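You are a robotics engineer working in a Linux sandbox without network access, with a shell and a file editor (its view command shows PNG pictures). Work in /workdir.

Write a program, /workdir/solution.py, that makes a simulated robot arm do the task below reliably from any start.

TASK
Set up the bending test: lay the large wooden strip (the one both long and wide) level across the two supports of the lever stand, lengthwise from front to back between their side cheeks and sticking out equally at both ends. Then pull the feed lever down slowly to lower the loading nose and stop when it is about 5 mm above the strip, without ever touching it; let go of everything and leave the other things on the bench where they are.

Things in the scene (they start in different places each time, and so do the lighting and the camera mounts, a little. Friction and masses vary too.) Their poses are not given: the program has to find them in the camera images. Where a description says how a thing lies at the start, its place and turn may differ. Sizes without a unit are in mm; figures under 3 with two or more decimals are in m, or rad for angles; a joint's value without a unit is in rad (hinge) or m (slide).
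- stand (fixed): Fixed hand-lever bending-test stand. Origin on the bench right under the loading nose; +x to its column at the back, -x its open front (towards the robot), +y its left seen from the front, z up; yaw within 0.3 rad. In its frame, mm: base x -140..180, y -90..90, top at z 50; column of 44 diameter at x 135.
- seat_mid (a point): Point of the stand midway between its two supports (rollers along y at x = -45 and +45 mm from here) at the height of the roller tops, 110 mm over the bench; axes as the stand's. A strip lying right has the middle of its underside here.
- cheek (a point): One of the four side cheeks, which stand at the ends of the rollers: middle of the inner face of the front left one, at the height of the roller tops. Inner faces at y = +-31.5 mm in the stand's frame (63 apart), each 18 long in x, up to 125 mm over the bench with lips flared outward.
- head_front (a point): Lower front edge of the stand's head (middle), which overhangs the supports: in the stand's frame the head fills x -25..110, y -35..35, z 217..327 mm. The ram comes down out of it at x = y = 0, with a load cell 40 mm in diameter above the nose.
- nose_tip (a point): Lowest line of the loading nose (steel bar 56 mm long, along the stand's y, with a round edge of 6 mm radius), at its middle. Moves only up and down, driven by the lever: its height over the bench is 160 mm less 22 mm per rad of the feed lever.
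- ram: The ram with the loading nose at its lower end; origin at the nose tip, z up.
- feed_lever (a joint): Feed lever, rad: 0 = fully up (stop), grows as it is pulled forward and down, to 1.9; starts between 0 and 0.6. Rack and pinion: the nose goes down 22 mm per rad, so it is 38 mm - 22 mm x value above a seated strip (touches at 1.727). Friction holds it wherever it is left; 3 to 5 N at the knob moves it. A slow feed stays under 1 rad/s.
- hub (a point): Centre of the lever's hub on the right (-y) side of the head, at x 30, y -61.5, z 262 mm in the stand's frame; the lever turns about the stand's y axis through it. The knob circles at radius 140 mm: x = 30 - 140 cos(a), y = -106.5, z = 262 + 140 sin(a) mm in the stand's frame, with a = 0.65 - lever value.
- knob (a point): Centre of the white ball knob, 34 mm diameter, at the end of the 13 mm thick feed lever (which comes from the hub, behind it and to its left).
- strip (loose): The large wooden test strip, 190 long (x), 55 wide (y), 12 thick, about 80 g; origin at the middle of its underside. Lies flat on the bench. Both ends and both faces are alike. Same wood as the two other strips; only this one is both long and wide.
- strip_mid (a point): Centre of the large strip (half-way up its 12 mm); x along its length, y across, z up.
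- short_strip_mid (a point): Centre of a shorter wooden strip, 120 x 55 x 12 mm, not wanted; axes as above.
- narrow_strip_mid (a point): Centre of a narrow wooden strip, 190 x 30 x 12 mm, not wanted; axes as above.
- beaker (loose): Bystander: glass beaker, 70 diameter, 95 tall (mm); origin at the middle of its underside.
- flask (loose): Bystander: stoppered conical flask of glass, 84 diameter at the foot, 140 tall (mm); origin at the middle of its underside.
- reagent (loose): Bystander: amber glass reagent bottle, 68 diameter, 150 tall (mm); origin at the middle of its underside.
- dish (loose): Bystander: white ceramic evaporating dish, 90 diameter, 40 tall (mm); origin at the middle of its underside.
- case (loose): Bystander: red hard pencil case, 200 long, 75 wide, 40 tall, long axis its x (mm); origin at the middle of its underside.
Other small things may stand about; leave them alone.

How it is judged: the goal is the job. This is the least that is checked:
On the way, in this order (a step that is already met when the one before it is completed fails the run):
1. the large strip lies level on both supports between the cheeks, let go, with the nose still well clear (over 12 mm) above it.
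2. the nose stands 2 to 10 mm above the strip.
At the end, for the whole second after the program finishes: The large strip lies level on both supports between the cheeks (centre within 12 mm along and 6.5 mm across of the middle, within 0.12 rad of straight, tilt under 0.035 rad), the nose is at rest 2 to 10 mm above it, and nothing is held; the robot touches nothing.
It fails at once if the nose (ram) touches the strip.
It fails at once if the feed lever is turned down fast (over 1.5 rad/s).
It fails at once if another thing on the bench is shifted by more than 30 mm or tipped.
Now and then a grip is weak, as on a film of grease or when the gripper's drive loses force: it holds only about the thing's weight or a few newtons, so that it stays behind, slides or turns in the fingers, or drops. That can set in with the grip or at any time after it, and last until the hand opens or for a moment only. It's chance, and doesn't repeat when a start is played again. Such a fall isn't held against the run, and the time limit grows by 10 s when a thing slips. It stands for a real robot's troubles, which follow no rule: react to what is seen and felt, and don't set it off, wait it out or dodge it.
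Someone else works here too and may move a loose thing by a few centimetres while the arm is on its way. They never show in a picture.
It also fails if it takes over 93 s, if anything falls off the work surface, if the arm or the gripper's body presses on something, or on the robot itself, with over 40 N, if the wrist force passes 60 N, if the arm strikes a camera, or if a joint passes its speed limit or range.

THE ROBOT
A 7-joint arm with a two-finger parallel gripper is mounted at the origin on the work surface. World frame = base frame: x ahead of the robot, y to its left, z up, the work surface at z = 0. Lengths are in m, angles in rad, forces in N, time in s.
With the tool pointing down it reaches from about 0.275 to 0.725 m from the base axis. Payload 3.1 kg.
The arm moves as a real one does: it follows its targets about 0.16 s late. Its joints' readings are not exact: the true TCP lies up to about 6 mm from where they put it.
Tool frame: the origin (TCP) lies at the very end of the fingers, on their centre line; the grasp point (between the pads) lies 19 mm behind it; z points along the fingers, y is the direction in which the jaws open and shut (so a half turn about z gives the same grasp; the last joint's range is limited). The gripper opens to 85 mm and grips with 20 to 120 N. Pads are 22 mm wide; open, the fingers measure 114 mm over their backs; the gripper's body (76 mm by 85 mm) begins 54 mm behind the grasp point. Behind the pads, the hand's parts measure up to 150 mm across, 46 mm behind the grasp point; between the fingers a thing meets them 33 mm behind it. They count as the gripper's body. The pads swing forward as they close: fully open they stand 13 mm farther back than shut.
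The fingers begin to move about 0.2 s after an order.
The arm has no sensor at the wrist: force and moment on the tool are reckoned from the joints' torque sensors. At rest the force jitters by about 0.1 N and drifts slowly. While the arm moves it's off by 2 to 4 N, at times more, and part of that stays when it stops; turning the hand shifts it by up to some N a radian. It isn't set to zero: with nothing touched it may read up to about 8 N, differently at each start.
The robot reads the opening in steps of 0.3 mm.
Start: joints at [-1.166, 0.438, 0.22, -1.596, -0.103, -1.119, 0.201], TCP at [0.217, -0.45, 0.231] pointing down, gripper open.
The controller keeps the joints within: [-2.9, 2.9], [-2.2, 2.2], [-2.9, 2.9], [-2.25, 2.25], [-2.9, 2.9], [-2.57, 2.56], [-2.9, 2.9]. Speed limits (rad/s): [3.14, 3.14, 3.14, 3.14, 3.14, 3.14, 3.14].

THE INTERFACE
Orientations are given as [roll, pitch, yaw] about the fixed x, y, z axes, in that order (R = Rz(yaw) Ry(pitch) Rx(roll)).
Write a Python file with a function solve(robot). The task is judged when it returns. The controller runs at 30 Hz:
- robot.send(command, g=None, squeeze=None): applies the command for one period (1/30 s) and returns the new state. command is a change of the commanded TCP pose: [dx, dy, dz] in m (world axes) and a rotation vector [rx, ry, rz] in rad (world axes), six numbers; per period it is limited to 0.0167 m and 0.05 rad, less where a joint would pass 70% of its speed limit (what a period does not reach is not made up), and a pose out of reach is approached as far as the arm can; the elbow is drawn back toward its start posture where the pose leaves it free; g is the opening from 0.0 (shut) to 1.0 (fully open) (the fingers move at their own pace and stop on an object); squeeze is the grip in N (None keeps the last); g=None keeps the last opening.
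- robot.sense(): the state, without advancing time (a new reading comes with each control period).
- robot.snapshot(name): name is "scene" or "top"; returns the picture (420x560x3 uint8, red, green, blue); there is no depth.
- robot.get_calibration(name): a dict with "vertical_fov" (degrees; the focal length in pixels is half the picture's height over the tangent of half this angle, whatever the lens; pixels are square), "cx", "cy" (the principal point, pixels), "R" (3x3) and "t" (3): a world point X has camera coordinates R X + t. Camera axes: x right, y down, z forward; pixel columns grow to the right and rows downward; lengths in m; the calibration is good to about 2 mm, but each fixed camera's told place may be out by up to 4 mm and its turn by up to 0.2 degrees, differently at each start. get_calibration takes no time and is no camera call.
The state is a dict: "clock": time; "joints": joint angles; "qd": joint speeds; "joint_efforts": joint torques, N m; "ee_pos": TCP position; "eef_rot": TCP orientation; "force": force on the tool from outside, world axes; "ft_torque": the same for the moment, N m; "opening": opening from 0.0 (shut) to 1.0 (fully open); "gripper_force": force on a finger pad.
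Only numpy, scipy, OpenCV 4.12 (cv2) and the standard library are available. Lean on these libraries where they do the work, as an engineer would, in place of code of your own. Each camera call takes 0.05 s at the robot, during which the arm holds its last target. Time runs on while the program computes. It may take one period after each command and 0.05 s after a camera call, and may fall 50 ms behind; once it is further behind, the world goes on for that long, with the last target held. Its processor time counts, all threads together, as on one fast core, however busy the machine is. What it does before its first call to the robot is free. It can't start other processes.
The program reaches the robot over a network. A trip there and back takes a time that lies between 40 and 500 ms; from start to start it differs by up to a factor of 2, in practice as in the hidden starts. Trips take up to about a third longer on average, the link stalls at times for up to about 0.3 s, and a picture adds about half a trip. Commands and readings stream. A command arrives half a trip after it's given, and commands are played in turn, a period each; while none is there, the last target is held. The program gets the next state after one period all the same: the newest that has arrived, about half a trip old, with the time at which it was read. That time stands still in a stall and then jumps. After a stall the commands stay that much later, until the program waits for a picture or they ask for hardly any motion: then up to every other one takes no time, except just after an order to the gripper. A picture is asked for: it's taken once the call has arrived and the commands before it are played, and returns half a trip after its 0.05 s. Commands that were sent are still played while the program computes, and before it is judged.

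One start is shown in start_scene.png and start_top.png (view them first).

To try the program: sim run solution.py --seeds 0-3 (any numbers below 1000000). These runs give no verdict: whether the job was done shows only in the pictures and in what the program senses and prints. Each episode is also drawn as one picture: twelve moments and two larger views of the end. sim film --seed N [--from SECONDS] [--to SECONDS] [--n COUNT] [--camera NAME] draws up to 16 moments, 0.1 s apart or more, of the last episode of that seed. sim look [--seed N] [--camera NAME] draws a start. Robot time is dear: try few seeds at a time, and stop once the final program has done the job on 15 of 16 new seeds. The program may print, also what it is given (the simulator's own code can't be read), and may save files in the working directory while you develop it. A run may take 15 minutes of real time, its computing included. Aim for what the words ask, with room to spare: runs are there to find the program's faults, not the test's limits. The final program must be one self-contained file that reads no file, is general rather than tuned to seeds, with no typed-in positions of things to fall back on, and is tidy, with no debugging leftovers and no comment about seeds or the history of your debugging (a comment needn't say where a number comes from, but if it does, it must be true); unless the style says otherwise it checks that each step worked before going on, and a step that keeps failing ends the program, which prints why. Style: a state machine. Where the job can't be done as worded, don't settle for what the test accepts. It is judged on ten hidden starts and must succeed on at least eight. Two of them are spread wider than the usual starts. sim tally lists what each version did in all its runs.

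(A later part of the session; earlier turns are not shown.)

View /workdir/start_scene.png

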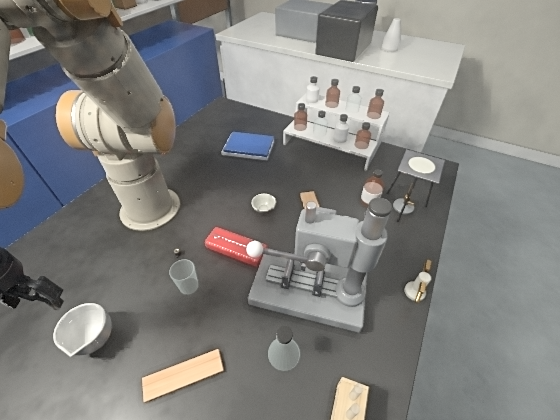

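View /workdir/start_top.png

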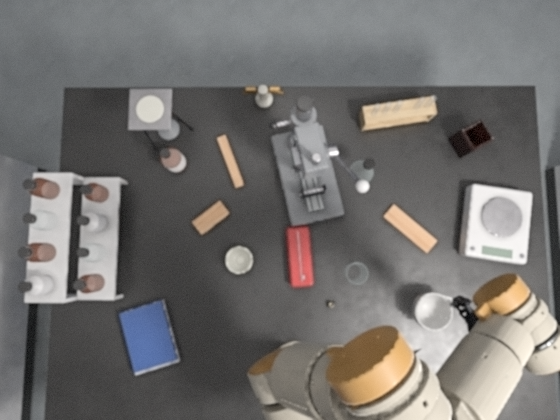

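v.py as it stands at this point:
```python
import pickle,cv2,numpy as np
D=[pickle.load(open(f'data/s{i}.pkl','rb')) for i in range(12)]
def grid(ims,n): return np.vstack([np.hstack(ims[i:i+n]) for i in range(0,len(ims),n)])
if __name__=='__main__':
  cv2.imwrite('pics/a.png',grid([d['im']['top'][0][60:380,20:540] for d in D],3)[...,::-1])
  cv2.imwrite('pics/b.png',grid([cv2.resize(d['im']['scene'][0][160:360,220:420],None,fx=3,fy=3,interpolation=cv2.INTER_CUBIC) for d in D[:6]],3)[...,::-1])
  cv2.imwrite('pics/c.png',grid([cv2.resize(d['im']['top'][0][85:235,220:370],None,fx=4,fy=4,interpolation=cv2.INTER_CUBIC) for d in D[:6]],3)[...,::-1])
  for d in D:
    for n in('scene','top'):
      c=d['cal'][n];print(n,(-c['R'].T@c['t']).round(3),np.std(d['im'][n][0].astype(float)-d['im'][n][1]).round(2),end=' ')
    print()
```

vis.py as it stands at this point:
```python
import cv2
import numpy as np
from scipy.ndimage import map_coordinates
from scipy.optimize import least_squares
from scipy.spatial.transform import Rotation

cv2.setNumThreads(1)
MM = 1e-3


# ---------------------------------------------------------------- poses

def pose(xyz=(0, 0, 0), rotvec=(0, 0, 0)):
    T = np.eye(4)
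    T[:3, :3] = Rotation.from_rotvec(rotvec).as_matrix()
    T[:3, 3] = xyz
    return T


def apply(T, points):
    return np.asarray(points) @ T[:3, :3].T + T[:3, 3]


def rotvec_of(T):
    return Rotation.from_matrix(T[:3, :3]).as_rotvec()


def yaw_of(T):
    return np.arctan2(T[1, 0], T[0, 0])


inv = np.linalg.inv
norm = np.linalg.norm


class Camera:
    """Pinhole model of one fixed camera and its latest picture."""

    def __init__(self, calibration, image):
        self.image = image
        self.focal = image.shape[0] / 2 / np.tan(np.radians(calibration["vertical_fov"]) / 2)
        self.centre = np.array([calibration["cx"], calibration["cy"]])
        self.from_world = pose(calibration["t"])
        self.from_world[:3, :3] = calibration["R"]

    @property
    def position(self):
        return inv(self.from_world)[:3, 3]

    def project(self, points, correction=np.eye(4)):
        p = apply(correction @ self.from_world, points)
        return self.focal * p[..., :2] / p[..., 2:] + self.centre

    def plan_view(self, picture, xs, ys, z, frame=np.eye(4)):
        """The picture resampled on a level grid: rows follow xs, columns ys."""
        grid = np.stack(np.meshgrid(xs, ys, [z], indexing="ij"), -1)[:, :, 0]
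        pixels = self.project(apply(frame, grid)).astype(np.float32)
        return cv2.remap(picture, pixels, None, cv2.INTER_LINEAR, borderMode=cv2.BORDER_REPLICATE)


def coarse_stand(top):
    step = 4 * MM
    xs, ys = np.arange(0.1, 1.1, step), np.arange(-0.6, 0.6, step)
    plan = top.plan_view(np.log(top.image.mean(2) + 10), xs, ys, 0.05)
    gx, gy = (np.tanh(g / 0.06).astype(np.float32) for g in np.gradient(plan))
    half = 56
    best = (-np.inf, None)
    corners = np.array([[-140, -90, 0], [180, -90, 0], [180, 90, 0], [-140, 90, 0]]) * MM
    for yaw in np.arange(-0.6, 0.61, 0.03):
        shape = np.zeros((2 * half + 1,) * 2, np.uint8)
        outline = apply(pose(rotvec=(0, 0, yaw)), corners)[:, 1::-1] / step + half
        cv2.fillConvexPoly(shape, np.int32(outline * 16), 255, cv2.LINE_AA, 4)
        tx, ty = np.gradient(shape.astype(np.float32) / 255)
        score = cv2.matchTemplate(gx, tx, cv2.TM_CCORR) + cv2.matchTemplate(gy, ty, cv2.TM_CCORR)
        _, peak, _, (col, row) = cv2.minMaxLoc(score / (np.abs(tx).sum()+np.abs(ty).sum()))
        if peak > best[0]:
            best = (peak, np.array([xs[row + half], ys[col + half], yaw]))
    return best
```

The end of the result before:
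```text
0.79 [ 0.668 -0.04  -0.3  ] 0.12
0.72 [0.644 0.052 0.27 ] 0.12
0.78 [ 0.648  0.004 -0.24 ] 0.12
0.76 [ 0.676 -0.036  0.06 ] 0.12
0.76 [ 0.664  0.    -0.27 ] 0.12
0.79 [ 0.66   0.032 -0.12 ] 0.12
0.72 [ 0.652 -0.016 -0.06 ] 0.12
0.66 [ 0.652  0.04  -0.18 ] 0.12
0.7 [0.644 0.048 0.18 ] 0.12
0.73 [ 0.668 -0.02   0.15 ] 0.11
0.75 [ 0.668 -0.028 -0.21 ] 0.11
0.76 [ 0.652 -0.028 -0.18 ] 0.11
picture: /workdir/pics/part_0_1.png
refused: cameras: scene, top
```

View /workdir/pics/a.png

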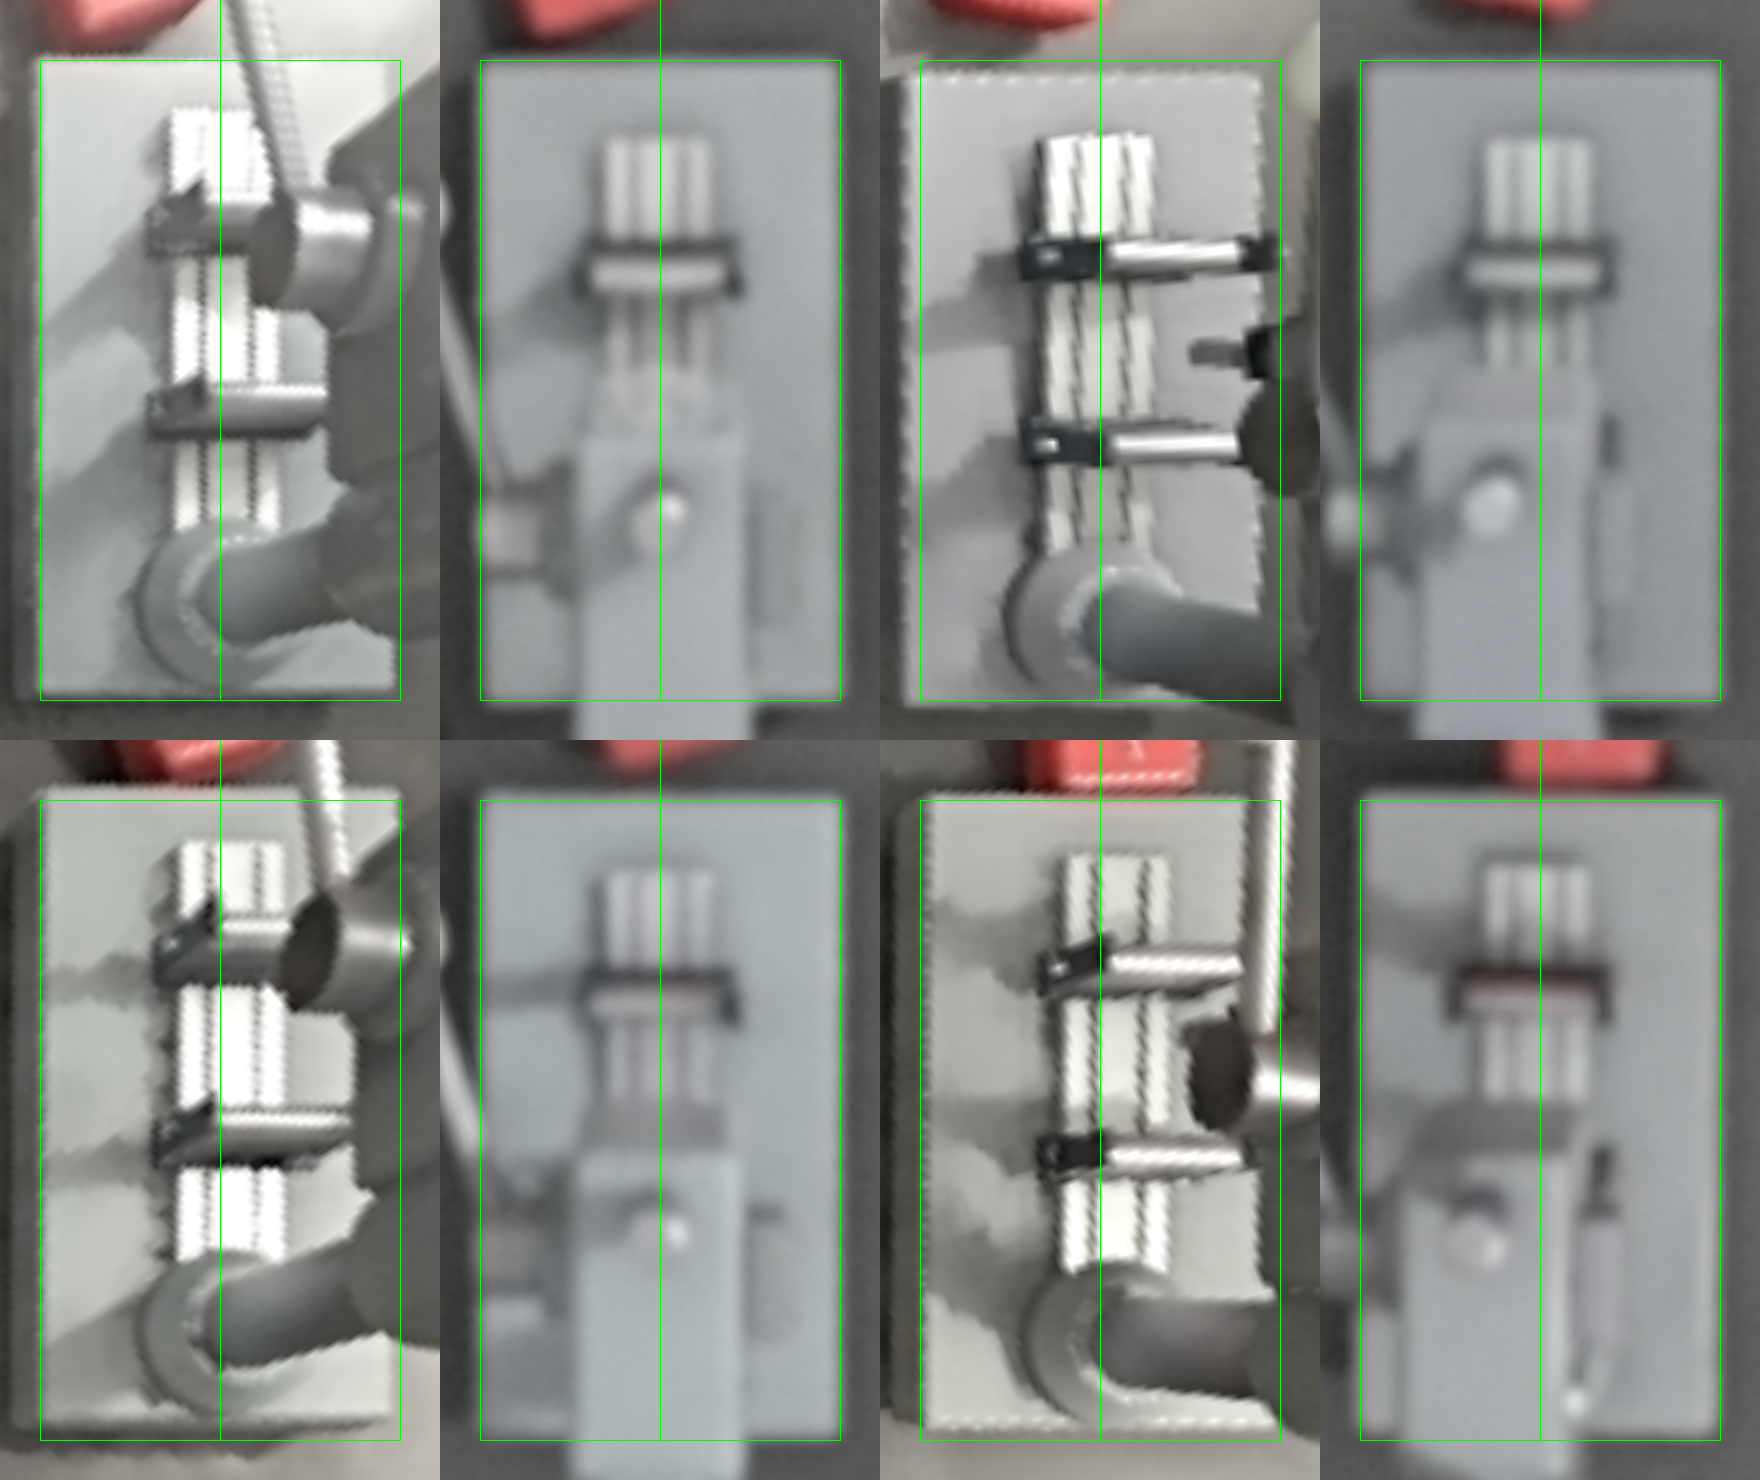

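```bash
cd /workdir; cat >> vis.py <<'E'


def knob_centre(lever):
    a = 0.65 - np.asarray(lever)
    return np.stack([30 - 140 * np.cos(a), np.full_like(a, -106.5), 262 + 140 * np.sin(a)], -1) * MM


def sample_segments(segments, spacing):
    """Points along 3-D segments, with their directions and the segment each lies on."""
    points, tangents, owners = [], [], []
    for index, (a, b) in enumerate(segments):
        count = max(int(norm(b - a) / spacing), 1)
        points.append(a + np.outer((np.arange(count) + 0.5) / count, b - a))
        tangents.append(np.tile((b - a) / norm(b - a), (count, 1)))
        owners.append(np.full(count, index))
    return np.vstack(points), np.vstack(tangents), np.concatenate(owners)


def hidden(points, eye, frame, boxes):
    """Which world points are screened from the eye by boxes (low, high) given in a frame."""
    start = apply(inv(frame), points)[:, None]
    ray = apply(inv(frame), eye) - start + 1e-12
    a, b = (boxes[:, 0] - start) / ray, (boxes[:, 1] - start) / ray
    enter, leave = np.minimum(a, b).max(-1), np.maximum(a, b).min(-1)
    return (leave > np.maximum(enter, 0.008)).any(1)


def profiles(camera, picture, points, tangents, offsets):
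    """Picture values across projected edge points; also their pixels and edge normals."""
    pixels = camera.project(points)
    along = camera.project(points + MM * tangents) - pixels
    along /= norm(along, axis=1, keepdims=True)
    normals = along[:, ::-1] * (1, -1)
    spots = (pixels[:, None, None] + offsets[:, None, None] * normals[:, None, None]
             + np.array([-1.0, 0.0, 1.0])[:, None] * along[:, None, None])
    values = map_coordinates(picture, [spots[..., 1], spots[..., 0]], order=1, mode="nearest")
    return values.mean(2), pixels, normals


BZ=60
STAND_EDGES = np.array([
    [(-139, -85, 49), (-139, 85, 49)], [(179, -85, 49), (179, 85, 49)],
    [(-135, -89, 49), (175, -89, 49)], [(-135, 89, 49), (175, 89, 49)],
    [(-20, -34, 326), (100, -34, 326)], [(-20, 34, 326), (100, 34, 326)],
    [(-24, -30, 326), (-24, 30, 326)], [(-24, -34, 222), (-24, -34, 322)],
    [(-105, -25, BZ), (90, -25, BZ)], [(-105, 25, BZ), (90, 25, BZ)], [(-110, -22, BZ), (-110, 22, BZ)],
]) * MM
STAND_GROOVES = np.array([[(-105, -12, BZ), (90, -12, BZ)], [(-105, 12, BZ), (90, 12, BZ)]]) * MM
STAND_BOXES = np.array([
    [(-27, -37, 215), (110, 37, 327)],    # head
    [(98, -37, 50), (172, 37, 335)],      # column with its collars
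    [(110, -25, 335), (160, 25, 410)],    # top of the column
    [(5, -76, 237), (55, -35, 287)],      # hub
    [(-5, 35, 230), (65, 58, 295)],       # spring housing
    [(-20, -28, 145), (20, 28, 217)],     # load cell and nose
    [(-56, -38, 50), (-34, 38, 108)], [(34, -38, 50), (56, 38, 108)],  # supports
]) * MM


def fit_stand(cameras, guess, dbg=None):
    points, tangents, owner = sample_segments(np.vstack([STAND_EDGES, STAND_GROOVES]), 6 * MM)
    groove = owner >= len(STAND_EDGES)
    offsets = np.arange(-9, 9.01, 0.25)
    greys = [np.log(camera.image.mean(2) + 20) for camera in cameras]

    def unpack(v):
        stand = pose((*(guess[:2] + v[:2] * 0.01), 0), (0, 0, guess[2] + v[2] * 0.05))
        return stand, [pose(c[:3] * 2.5 * MM, c[3:] * 0.002) for c in v[3:].reshape(-1, 6)]

    v = np.zeros(3 + 6 * len(cameras))
    for search, window in ((6, 1.5), (0, 1.2), (0, 1.0)):
        stand, corrections = unpack(v)
        world, directions = apply(stand, points), tangents @ stand[:3, :3].T
        matches = []
        for camera, grey, correction in zip(cameras, greys, corrections):
            seen = ~hidden(world, camera.position, stand, STAND_BOXES)
            values, pixels, normals = profiles(camera, grey, world, directions, offsets)
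            response = np.where(groove[:, None], 20 * gaussian_filter1d(values, 2.5, order=2, truncate=6),
                                8 * np.abs(gaussian_filter1d(values, 2.0, order=1)))
            expected = ((camera.project(world, correction) - pixels) * normals).sum(1)
            if search:
                shifts = np.mgrid[-search:search + 0.1:0.5, -search:search + 0.1:0.5].reshape(2, -1)
                bins = np.searchsorted(offsets, normals @ shifts - 0.125)
                votes = np.tanh(5 * np.take_along_axis(response, bins, 1))[seen].sum(0)
                expected = normals @ shifts[:, votes.argmax()]
            peaks = (response > np.roll(response, 1, 1)) & (response >= np.roll(response, -1, 1))
            weighted = peaks * response * np.exp(-0.5 * ((offsets - expected[:, None]) / window) ** 2)
            use = seen & (weighted.max(1) > 0.04)
            found = pixels + offsets[weighted.argmax(1), None] * normals
            matches.append((points[use], found[use], normals[use], owner[use]))

        def residuals(v):
            stand, corrections = unpack(v)
            errors = np.concatenate([((camera.project(apply(stand, p), correction) - found) * n).sum(1)
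                                     for camera, correction, (p, found, n, _) in zip(cameras, corrections, matches)])
            return np.concatenate([errors, 0.3 * v[3:]])

        result = least_squares(residuals, v, loss="soft_l1", f_scale=0.3, ftol=1e-4)
        v = result.x
    stand, corrections = unpack(v)
    for camera, correction in zip(cameras, corrections):
        camera.from_world = correction @ camera.from_world
    if dbg is not None: dbg.extend([matches,v])
    return stand, np.sum(np.abs(result.fun) < 0.5)
E
sed -i 's/import map_coordinates/import gaussian_filter1d, map_coordinates/' vis.py
cat > t2.py <<'E'
from vis import *
from v import D,grid
import time
np.set_printoptions(linewidth=200,suppress=True,precision=2)
o=[];R=[];av=[[],[]]
for d in D:
    C=[Camera(d['cal'][n],np.mean(d['im'][n],0).astype(np.float32)) for n in('scene','top')]
    t=time.time();s,p=coarse_stand(C[1]);dbg=[];T,q=fit_stand(C,p,dbg);print(T[:2,3]*1000,round(yaw_of(T),3),q,dbg[1],round(time.time()-t,2))
    r=[]
    for k,(c,(p,f,n,ow)) in enumerate(zip(C,dbg[0])):
        e=((f-c.project(apply(T,p)))*n).sum(1)
        r.append([np.median(e[ow==i]) if (ow==i).sum()>2 else np.nan for i in range(13)])
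        c0=(c.project(apply(T,[.02,0,.13]))-75).astype(int)
        im=cv2.resize(c.image[c0[1]:c0[1]+150,c0[0]:c0[0]+150].astype(np.uint8),None,fx=4,fy=4,interpolation=cv2.INTER_CUBIC)
        for u in c.project(apply(T,p)): cv2.circle(im,tuple(np.int32((u-c0+.5)*4)),1,(0,255,0),-1)
        for u in c.project(apply(T,knob_centre(np.arange(0,1.6,.1)))): cv2.circle(im,tuple(np.int32((u-c0+.5)*4)),1,(255,0,0),-1)
        o.append(im)
        av[k].append(c.plan_view(c.image,np.arange(-.17,.2,.0005),np.arange(-.11,.11,.0005),BZ*MM,T))
    R.append(r)
print(np.nanmean(R,0));print(np.nanstd(R,0))
cv2.imwrite('pics/a.png',grid(o[0:6:2]+o[1:6:2],3)[...,::-1])
E
python t2.py 2>&1 | grep -v Warn
```

View /workdir/pics/a.png

```text
  print(np.nanmean(R,0));print(np.nanstd(R,0))
  var = nanvar(a, axis=axis, dtype=dtype, out=out, ddof=ddof,
[667.87 -46.75] -0.293 389 [ -0.01  -0.67   0.14  -0.44   0.75   0.     3.43   0.81  -0.06  -0.71  -0.3  -12.57  -0.95  -2.3   -0.58] 0.26
[650.51  44.61] 0.27 419 [  0.65  -0.74   0.    -0.01   3.83  -0.65   5.33   0.6    0.17  -4.92   0.35 -10.4   -2.12   1.67  -1.04] 0.24
[643.84   2.  ] -0.24 384 [ -0.42  -0.2   -0.01  -0.     4.36   0.08   7.8   -0.27   0.42  -0.78   0.16 -11.09   0.15  -0.38  -0.19] 0.26
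[677.17 -35.4 ] 0.054 394 [  0.12   0.06  -0.12  -0.93   2.41  -0.06   4.88  -0.59   0.74  -5.86  -0.45 -10.97  -3.08   5.12  -0.87] 0.24
[667.35  -6.5 ] -0.255 431 [ 0.33 -0.65  0.3   0.29  1.13 -0.77  5.99  0.37 -2.86 -1.13  0.64 -8.01 -1.5  -1.83  0.8 ] 0.24
[665.28  36.3 ] -0.128 369 [ 0.53  0.43 -0.16 -0.28 -0.09  1.36 -2.8  -1.16  0.26  0.5  -0.83 -8.39 -3.41  1.23  0.12] 0.25
[651.03 -22.01] -0.07 421 [-0.1  -0.6  -0.21  0.3   2.21 -0.85  6.26  2.14 -0.61 -1.93  0.79 -8.15 -0.26 -0.29 -0.14] 0.24
[661.12  29.39] -0.165 450 [ 0.91 -1.06  0.31 -1.    2.3   0.02  8.15  0.36 -1.68 -2.13 -0.71 -8.85 -4.14 -1.49  0.06] 0.17
[644.71  39.65] 0.172 439 [  0.07  -0.84  -0.15  -0.27   4.94  -0.44   8.53   3.34  -0.45  -5.5    0.12 -11.9   -1.42   2.49  -0.99] 0.17
[664.76 -19.55] 0.166 382 [ -0.32   0.05   0.32  -1.36   2.14   0.11   3.86   2.39  -0.58  -2.06  -0.73 -11.35   0.09   1.46  -1.64] 0.17
[663.95 -33.02] -0.211 407 [-0.41 -0.5  -0.01  1.32  1.33 -0.4   3.4   3.58 -0.84 -0.53  5.83 -6.62  5.4  -1.2   0.25] 0.16
[656.51 -39.48] -0.167 431 [  0.45  -1.15   0.26  -0.29   2.21  -0.32   6.84   0.87  -1.65  -2.66   0.03 -10.36  -2.84  -1.68   0.13] 0.16
[[-0.04  0.16 -0.25 -0.34 -0.02 -0.02  0.1  -0.16 -0.03  0.15 -0.63  0.37  0.3 ]
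 [-0.09  0.15 -0.17  0.15  0.56 -0.5  -0.01   nan -0.12 -0.08  0.08  0.04 -0.19]]
[[0.11 0.15 0.1  0.2  0.32 0.13 0.51 0.19 0.15 0.16 0.51 0.09 0.13]
 [0.15 0.17 0.12 0.1  0.28 0.31 0.14  nan 0.08 0.1  0.59 0.1  0.13]]
```

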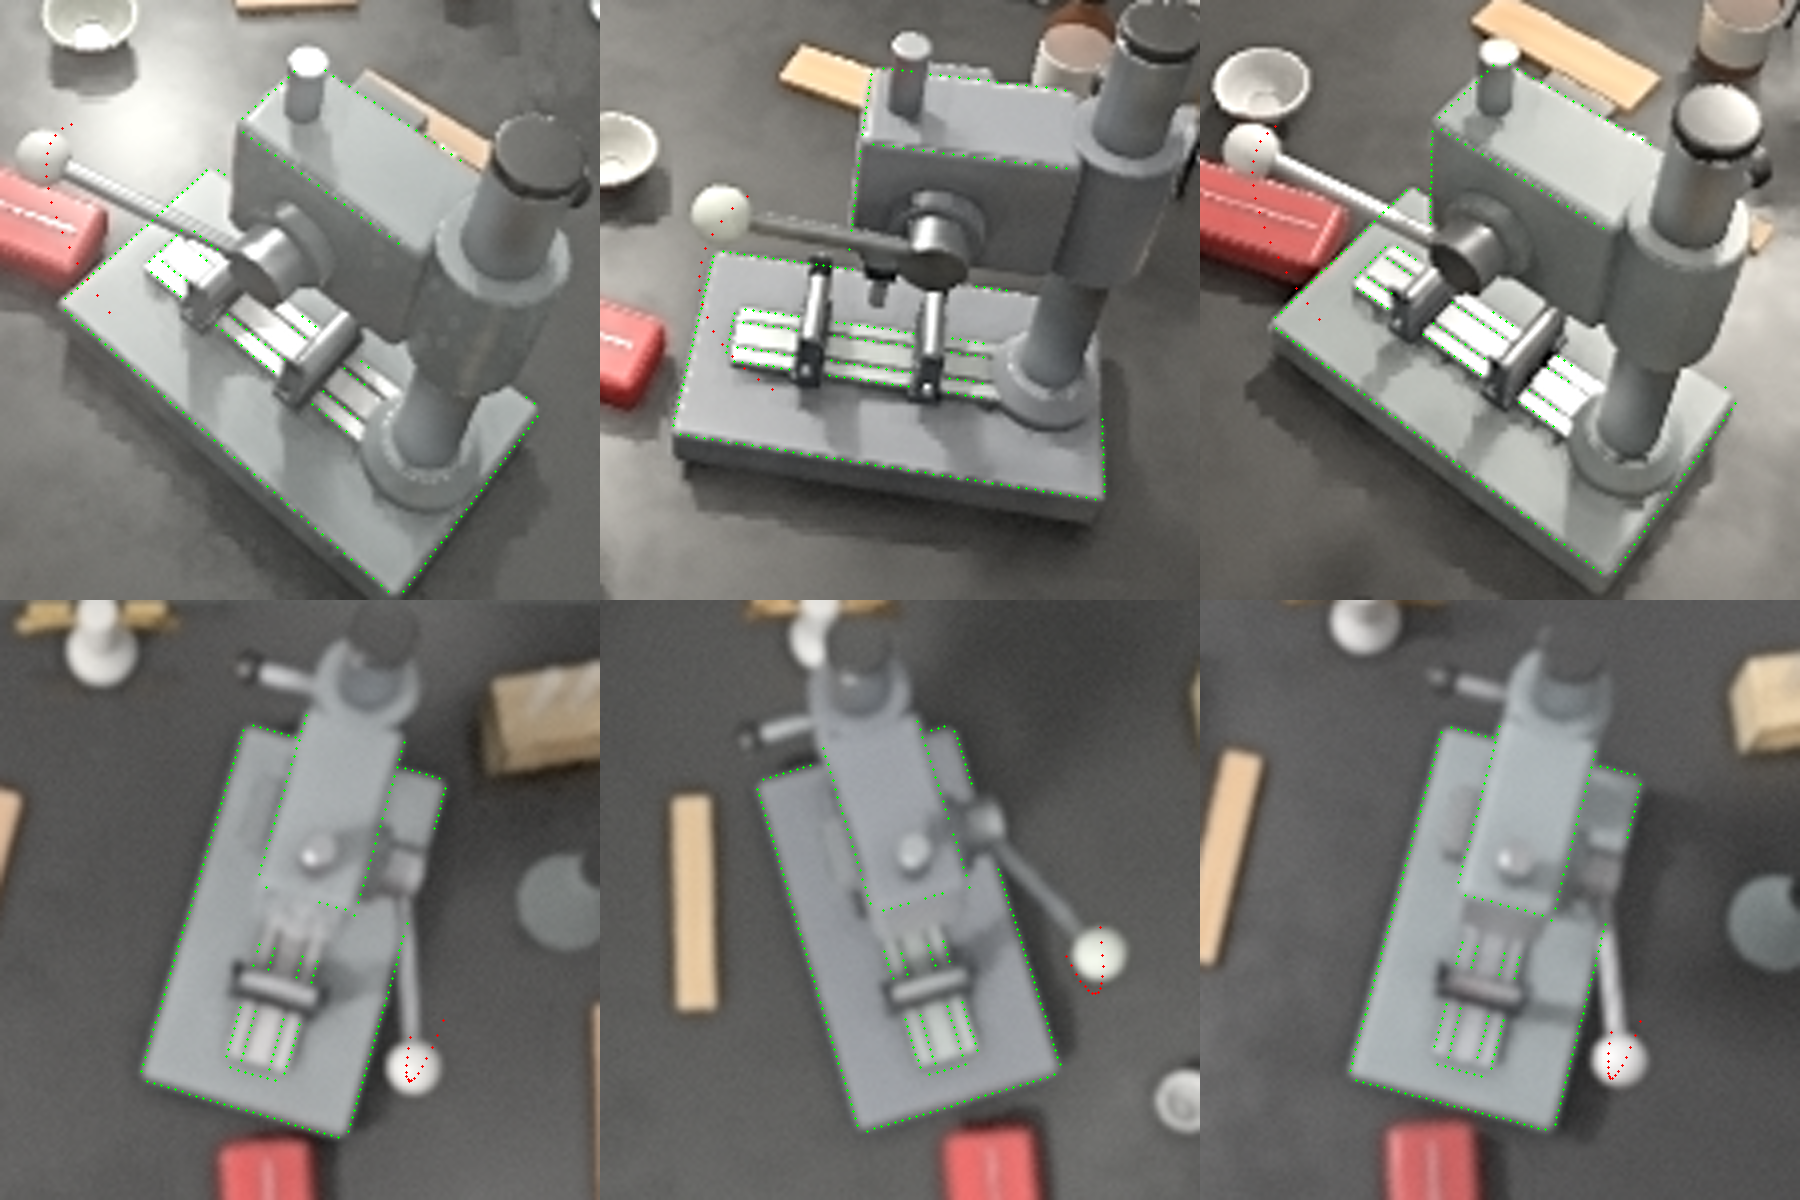

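```bash
cd /workdir; python - <<'E'
s=open('vis.py').read()
s=s.replace("greys = [np.log(camera.image.mean(2) + 20) for","greys = [camera.image.mean(2) for")
s=s.replace("""            response = np.where(groove""","""            values /= values.mean(1, keepdims=True) + 20
            response = np.where(groove""")
s=s.replace("return np.concatenate([errors, 0.3 * v[3:]])","return np.concatenate([soften(errors), 1.0 * v[3:]])")
s=s.replace(""", loss="soft_l1", f_scale=0.3, ftol""",", ftol")
s=s.replace("BZ=60\n",'''def soften(errors):
    """Pixel errors reweighted so that stray edge matches count little."""
    return errors / (1 + (errors / 0.4) ** 2) ** 0.35


BZ=60
''')
s+='''

def find_lever(cameras, stand, low, high, dbg=None):
    """Lever value at which the knob's outline best matches the pictures, and the match per camera."""
    values = np.arange(low, high, 0.005)
    centres = apply(stand, knob_centre(values))
    angles = np.linspace(0, 2 * np.pi, 32, endpoint=False)
    rays = np.stack([np.cos(angles), np.sin(angles)], 1)
    shifts = np.mgrid[-1.5:1.6:0.5, -1.5:1.6:0.5].reshape(2, -1).T
    scores = []
    for camera in cameras:
        radii = camera.focal * 17 * MM / apply(camera.from_world, centres)[:, 2]
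        spots = camera.project(centres)[:, None, None] + shifts[:, None] + radii[:, None, None, None] * rays
        whiteness = camera.image.min(2)
        gx, gy = (map_coordinates(cv2.Sobel(whiteness, -1, dx, 1 - dx) / 8, [spots[..., 1], spots[..., 0]], order=1)
                  for dx in (1, 0))
        inward = -(gx * rays[:, 0] + gy * rays[:, 1]) / (np.hypot(gx, gy) + 8)
        match = np.maximum(inward, -0.7 * inward) ** 2
        scores.append((match.mean(2) - 0.02 * (shifts ** 2).sum(1)).max(1))
        if dbg is not None: dbg.append(shifts[match.mean(2).argmax(1)])
    best = np.sum(scores, 0).argmax()
    if dbg is not None: dbg[:]=[d[best] for d in dbg]
    return values[best], np.array(scores)[:, best]
'''
open('vis.py','w').write(s)
s=open('t2.py').read()
s=s.replace("    r=[]\n","    r=[];g=[];print('     ',find_lever(C,T,-.1,1.9,g),g);ALL.append((C,T,dbg[0]))\n").replace("o=[];R","ALL=[];o=[];R")
s+='''
def res(w):
    out=[]
    for C,T,M in ALL:
        for c,(p,f,n,ow) in zip(C,M):
            p=p.copy();m=ow>=8;p[m,2]+=w[0]*MM
            p[:,1]+=np.sign(p[:,1])*(w[1]*((ow==8)|(ow==9))+w[2]*(ow>10))*MM;p[ow==10,0]+=w[3]*MM
            out.append(((f-c.project(apply(T,p)))*n).sum(1)[m])
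    return np.concatenate(out)
print(least_squares(res,np.zeros(4),loss='soft_l1',f_scale=.3).x)
cv2.imwrite('pics/b.png',np.hstack([np.mean(a,0) for a in av]).astype(np.uint8)[...,::-1])
'''
open('t2.py','w').write(s)
E
python t2.py 2>&1 | grep -v Warn
```

View /workdir/pics/b.png

```text
  print(np.nanmean(R,0));print(np.nanstd(R,0))
  var = nanvar(a, axis=axis, dtype=dtype, out=out, ddof=ddof,
[665.76 -41.23] -0.295 431 [-0.22 -0.12  0.09 -0.11  0.49  0.36  0.31  0.22  0.05 -0.17 -0.11 -0.58  0.23 -0.28 -0.21] 0.27
      (np.float64(0.4650000000000005), array([0.29, 0.68])) [array([-1.5,  0. ]), array([ 0., -1.])]
[647.64  49.6 ] 0.27 481 [ 0.36 -0.24 -0.    0.46  1.08 -0.09 -0.58  0.28  0.34 -0.55  0.71 -0.67 -0.62 -0.33 -0.25] 0.25
      (np.float64(0.19000000000000025), array([0.47, 0.66])) [array([-0.5, -0.5]), array([-0.5, -0.5])]
[642.52   5.77] -0.245 460 [-0.55  0.18 -0.1  -0.14 -0.22  0.36  0.24 -0.39  0.38  0.33 -0.41 -0.81  0.3   0.35 -0.11] 0.25
      (np.float64(0.3500000000000004), array([0.54, 0.68])) [array([-1.,  0.]), array([-0.5,  0. ])]
[672.74 -34.56] 0.052 476 [-0.33  0.14 -0.16  0.18 -0.13  0.41  0.22 -0.06  0.26  0.4  -0.08 -0.84 -0.01  0.6  -0.09] 0.25
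      (np.float64(0.05500000000000013), array([0.67, 0.68])) [array([-0.5,  0. ]), array([-0.5,  0. ])]
[664.68   0.43] -0.255 474 [ 0.07  0.04  0.3   0.32 -0.13 -0.2   0.72  0.47 -0.36  0.11  0.2  -0.76 -0.33 -0.05  0.12] 0.23
      (np.float64(0.3400000000000004), array([0.68, 0.52])) [array([-0.5,  0. ]), array([0., 0.])]
[661.16  33.15] -0.129 471 [ 0.12  0.12 -0.18  0.49  1.    1.09 -0.37  0.69 -0.05  0.21  0.37 -0.8  -0.39  0.34 -0.2 ] 0.25
      (np.float64(0.04000000000000012), array([0.37, 0.71])) [array([-1., -1.]), array([-0.5, -1. ])]
[651.28 -16.91] -0.071 479 [-0.07 -0.09 -0.21  0.42  0.07 -0.03  0.8   0.61 -0.1   0.11  0.33 -0.77 -0.24  0.01 -0.13] 0.24
      (np.float64(0.5600000000000006), array([0.58, 0.61])) [array([-0.5,  0. ]), array([-0.5,  0.5])]
[654.88  37.78] -0.165 493 [ 0.29 -0.22  0.3   0.3   0.17 -0.11  0.82  0.35 -0.01 -0.09  0.25 -0.79 -0.37 -0.08 -0.1 ] 0.17
      (np.float64(0.17000000000000023), array([0.69, 0.66])) [array([-0.5, -1. ]), array([-0.5,  0. ])]
[645.37  46.31] 0.169 455 [ 0.14 -0.17 -0.22  0.37  0.45 -0.12  0.11  0.49  0.01 -0.17  0.43 -0.84 -0.53 -0.19 -0.17] 0.17
      (np.float64(0.5150000000000006), array([0.68, 0.65])) [array([0., 0.]), array([0.5, 0.5])]
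[666.02 -16.92] 0.164 450 [-0.2   0.31  0.27 -0.12  0.07  0.92  0.35 -0.01  0.24  0.46 -0.47 -0.79  0.44  0.78 -0.27] 0.16
      (np.float64(0.4350000000000005), array([0.35, 0.64])) [array([-1.5,  0. ]), array([-0.5, -0.5])]
[668.55 -27.97] -0.213 454 [ 0.05  0.   -0.07  0.77  0.22  0.24  0.53  0.98 -0.23  0.29  0.65 -0.73 -0.52  0.13 -0.1 ] 0.16
      (np.float64(0.3000000000000004), array([0.3 , 0.69])) [array([-1.,  0.]), array([ 0. , -0.5])]
[653.19 -31.9 ] -0.168 458 [ 0.12 -0.39  0.24  0.22  0.56 -0.04  0.46  0.35 -0.05 -0.3   0.3  -0.82 -0.43 -0.45 -0.06] 0.17
      (np.float64(0.025000000000000105), array([0.68, 0.65])) [array([ 0. , -0.5]), array([ 0. , -0.5])]
[[ 0.05  0.09 -0.16 -0.2  -0.45 -0.49 -0.14 -0.05 -0.03  0.2  -0.72  0.32  0.32]
 [ 0.32 -0.38 -0.28  0.44  0.56 -0.4  -0.53   nan -0.17 -0.01 -0.6  -0.03 -0.14]]
[[0.17 0.25 0.16 0.27 0.62 0.29 0.32 0.47 0.28 0.16 0.36 0.2  0.15]
 [0.23 0.33 0.13 0.22 0.32 0.33 0.3   nan 0.1  0.1  0.97 0.09 0.06]]
[ 1.25  0.29 -0.06  3.1 ]
```

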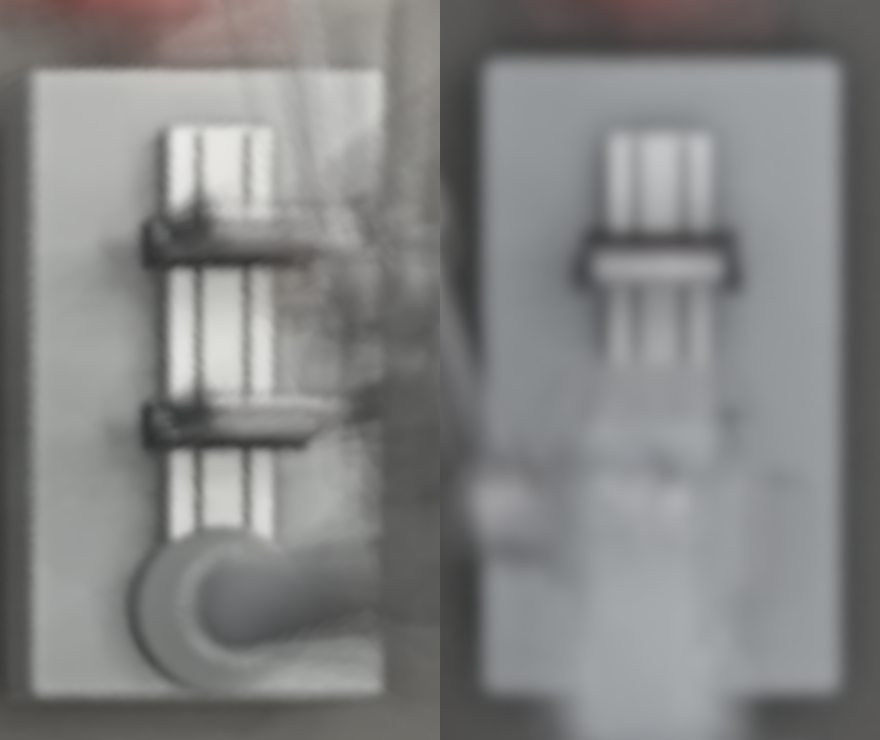

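```bash
cd /workdir; python - <<'E'
import re
s=open('vis.py').read()
a=s.index("BZ=60");b=s.index("STAND_BOXES =")
s=s[:a]+'''STAND_EDGES = np.array([
    [(-140, -85, 49), (-140, 85, 49)], [(180, -85, 49), (180, 85, 49)],      # base
    [(-135, -90, 49), (175, -90, 49)], [(-135, 90, 49), (175, 90, 49)],
    [(-20, -34, 325), (100, -34, 325)], [(-20, 34, 325), (100, 34, 325)],    # head
    [(-24, -30, 325), (-24, 30, 325)], [(-24, -34, 222), (-24, -34, 322)],
    [(-100, -25, 62), (90, -25, 62)], [(-100, 25, 62), (90, 25, 62)],        # bed under the supports
    [(-105, -22, 62), (-105, 22, 62)],
]) * MM
STAND_GROOVES = np.array([[(-100, -12, 62), (90, -12, 62)], [(-100, 12, 62), (90, 12, 62)]]) * MM
'''+s[b:]
open('vis.py','w').write(s)
E
sed -i 's/BZ\*MM/.062/' t2.py
python t2.py 2>&1 | grep -v Warn | tail -29;  sed -i 's/greys = \[camera.image.mean(2) for/greys = [camera.image.mean(2) ** 2 \/ 255 for/' vis.py; python t2.py 2>&1 | tail -29
```

```text
[666.12 -40.61] -0.292 424 [-0.19 -0.06  0.16 -0.26  0.56  0.76 -0.   -0.04  0.07 -0.05 -0.34 -0.56  0.46 -0.16 -0.13] 0.25
      (np.float64(0.4550000000000005), array([0.29, 0.69])) [array([-1.5,  0. ]), array([-0.5,  0. ])]
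[648.51  50.26] 0.271 489 [ 0.45 -0.17  0.02  0.28  1.26  0.36 -0.91  0.09  0.18 -0.47  0.53 -0.23 -0.62 -0.44 -0.06] 0.24
      (np.float64(0.18500000000000025), array([0.46, 0.67])) [array([-0.5, -0.5]), array([-0.5,  0. ])]
[642.33   5.91] -0.243 470 [-0.57  0.19 -0.07 -0.29  0.09  1.04  0.15 -0.28  0.19  0.43 -0.63 -0.71  0.64  0.27 -0.08] 0.24
      (np.float64(0.3550000000000004), array([0.54, 0.68])) [array([-1. , -0.5]), array([-0.5,  0. ])]
[672.56 -34.58] 0.052 478 [-0.34  0.14 -0.16  0.07  0.28  0.96  0.18  0.    0.07  0.4  -0.16 -0.45  0.    0.45 -0.03] 0.24
      (np.float64(0.05500000000000013), array([0.67, 0.68])) [array([-0.5, -0.5]), array([0., 0.])]
[664.85   1.52] -0.254 482 [ 0.08  0.15  0.32  0.24 -0.09  0.31  0.36  0.13 -0.47  0.36  0.11  0.16 -0.4   0.22  0.39] 0.23
      (np.float64(0.36000000000000043), array([0.68, 0.52])) [array([-0.5, -0.5]), array([ 0. , -0.5])]
[661.42  32.19] -0.128 471 [ 0.14  0.02 -0.17  0.18  0.47  0.48 -0.03 -0.16  0.21  0.05  0.19  0.02 -0.41  0.16  0.02] 0.24
      (np.float64(0.04000000000000012), array([0.4 , 0.71])) [array([-0.5, -0.5]), array([-0.5, -0.5])]
[651.11 -15.75] -0.07 486 [-0.09  0.03 -0.21  0.37  0.14  0.48  0.39  0.48 -0.33  0.35  0.22 -0.3  -0.34  0.28  0.1 ] 0.23
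      (np.float64(0.5650000000000006), array([0.58, 0.61])) [array([-0.5,  0. ]), array([-0.5,  0.5])]
[654.97  38.96] -0.165 496 [ 0.3  -0.1   0.31  0.18  0.2   0.39  0.28  0.19 -0.13  0.16  0.12  0.02 -0.37  0.19  0.04] 0.23
      (np.float64(0.16000000000000023), array([0.7 , 0.66])) [array([-1. , -0.5]), array([-0.5,  0.5])]
[644.89  47.49] 0.172 482 [ 0.09 -0.05 -0.16  0.38  0.99  0.88 -0.26  0.49 -0.05  0.07  0.32 -0.55 -0.58  0.14 -0.14] 0.23
      (np.float64(0.5050000000000006), array([0.68, 0.65])) [array([-0.5,  0. ]), array([0.5, 0.5])]
[667.04 -17.34] 0.168 447 [-0.1   0.27  0.36 -0.23  0.16  0.86  0.36 -0.12  0.09  0.31 -0.47 -0.44  0.35  0.45 -0.11] 0.24
      (np.float64(0.4350000000000005), array([0.33, 0.65])) [array([-1.5, -0.5]), array([0., 0.])]
[668.91 -27.1 ] -0.212 445 [ 0.09  0.09 -0.03  0.63  0.28  0.8   0.07  0.67 -0.35  0.52  0.46 -0.08 -0.42  0.33  0.14] 0.23
      (np.float64(0.3100000000000004), array([0.29, 0.69])) [array([-1. , -0.5]), array([ 0. , -0.5])]
[652.71 -30.86] -0.167 474 [ 0.07 -0.29  0.25  0.24  0.83  0.72  0.05  0.27 -0.18 -0.04  0.25 -0.35 -0.44 -0.27  0.11] 0.23
      (np.float64(0.010000000000000092), array([0.68, 0.66])) [array([-0.5, -0.5]), array([0., 0.])]
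[[-0.09  0.27  0.19 -0.29 -0.35 -0.05 -0.04 -0.16 -0.25 -0.04  0.5   0.05  0.14]
 [ 0.13 -0.01 -0.07  0.11  0.47 -0.4  -0.58   nan -0.14  0.02 -0.25  0.01 -0.12]]
[[0.07 0.34 0.23 0.32 0.22 0.17 0.49 0.59 0.18 0.11 0.39 0.12 0.15]
 [0.16 0.15 0.12 0.11 0.31 0.28 0.22  nan 0.13 0.11 0.27 0.07 0.13]]
[ 0.17  0.36 -0.04 -0.29]
[666.87 -40.55] -0.293 410 [-0.11 -0.05  0.14 -0.38  0.48  0.89  0.05 -0.17  0.07  0.02 -0.39  0.4   0.33 -0.02 -0.11] 0.24
      (np.float64(0.4600000000000005), array([0.29, 0.69])) [array([-1.5,  0. ]), array([-0.5,  0. ])]
[649.    51.29] 0.272 492 [ 0.5  -0.07  0.05  0.12  1.28  0.67 -1.1  -0.05  0.2  -0.36  0.4   0.51 -0.71 -0.12 -0.08] 0.24
      (np.float64(0.19500000000000026), array([0.46, 0.67])) [array([-0.5, -1. ]), array([0., 0.])]
[643.11   5.93] -0.243 452 [-0.49  0.19 -0.07 -0.41 -0.1   1.02  0.05 -0.37  0.07  0.48 -0.68  0.22  0.52  0.25  0.02] 0.23
      (np.float64(0.3550000000000004), array([0.54, 0.67])) [array([-1. , -0.5]), array([-0.5,  0.5])]
[673.88 -34.83] 0.051 451 [-0.21  0.12 -0.17 -0.01  0.16  0.96  0.32 -0.1   0.03  0.45 -0.19  0.31 -0.1   0.33  0.05] 0.25
      (np.float64(0.06000000000000014), array([0.66, 0.68])) [array([-1., -1.]), array([0., 0.])]
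[665.28   1.95] -0.254 480 [ 0.13  0.19  0.33  0.1  -0.09  0.57  0.29  0.05 -0.43  0.46 -0.    0.86 -0.38  0.39  0.34] 0.23
      (np.float64(0.36000000000000043), array([0.68, 0.52])) [array([-0.5, -0.5]), array([0., 0.])]
[662.44  32.01] -0.129 433 [ 0.24  0.   -0.18  0.04  0.39  0.57  0.06 -0.41  0.28  0.09  0.09  0.67 -0.52  0.14  0.07] 0.26
      (np.float64(0.035000000000000114), array([0.39, 0.71])) [array([-0.5, -0.5]), array([-0.5,  0. ])]
[651.54 -15.44] -0.07 487 [-0.05  0.06 -0.19  0.3   0.13  0.7   0.33  0.34 -0.37  0.46  0.19  0.64 -0.51  0.35  0.2 ] 0.24
      (np.float64(0.5600000000000006), array([0.58, 0.61])) [array([-0.5,  0. ]), array([-0.5,  0.5])]
[655.73  39.11] -0.165 499 [ 0.37 -0.09  0.3   0.    0.14  0.64  0.27 -0.   -0.22  0.3  -0.02  0.73 -0.34  0.21  0.18] 0.24
      (np.float64(0.17000000000000023), array([0.69, 0.66])) [array([-0.5, -1. ]), array([0. , 0.5])]
[645.27  47.82] 0.171 482 [ 0.13 -0.02 -0.18  0.32  1.07  1.19 -0.24  0.43 -0.08  0.16  0.29  0.24 -0.66  0.27 -0.12] 0.23
      (np.float64(0.5050000000000006), array([0.68, 0.65])) [array([-0.5,  0. ]), array([0.5, 0.5])]
[667.69 -17.16] 0.166 429 [-0.03  0.28  0.32 -0.37  0.14  1.    0.39 -0.18 -0.07  0.35 -0.56  0.21  0.33  0.39  0.01] 0.22
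      (np.float64(0.4400000000000005), array([0.33, 0.65])) [array([-1.5, -0.5]), array([0., 0.])]
[669.35 -26.64] -0.212 433 [ 0.14  0.14 -0.04  0.51  0.33  1.09  0.02  0.53 -0.41  0.61  0.37  0.76 -0.57  0.53  0.22] 0.24
      (np.float64(0.3150000000000004), array([0.29, 0.69])) [array([-1. , -0.5]), array([ 0. , -0.5])]
[653.19 -30.38] -0.168 472 [ 0.12 -0.24  0.25  0.15  0.96  1.11  0.08  0.12 -0.2   0.06  0.2   0.52 -0.55 -0.06  0.16] 0.23
      (np.float64(0.015000000000000097), array([0.68, 0.66])) [array([-0.5, -0.5]), array([0., 0.])]
[[-0.13  0.49  0.45 -0.33 -0.16 -0.07 -0.03 -0.04 -0.19 -0.05  0.5   0.07  0.1 ]
 [ 0.04  0.28  0.25 -0.07  0.64 -0.5  -0.47   nan -0.06 -0.08 -0.19 -0.01 -0.12]]
[[0.06 0.41 0.4  0.29 0.44 0.2  0.48 0.6  0.2  0.09 0.37 0.12 0.14]
 [0.11 0.17 0.14 0.13 0.27 0.28 0.25  nan 0.13 0.13 0.3  0.14 0.13]]
[ 0.03  0.14 -0.03 -0.55]
```

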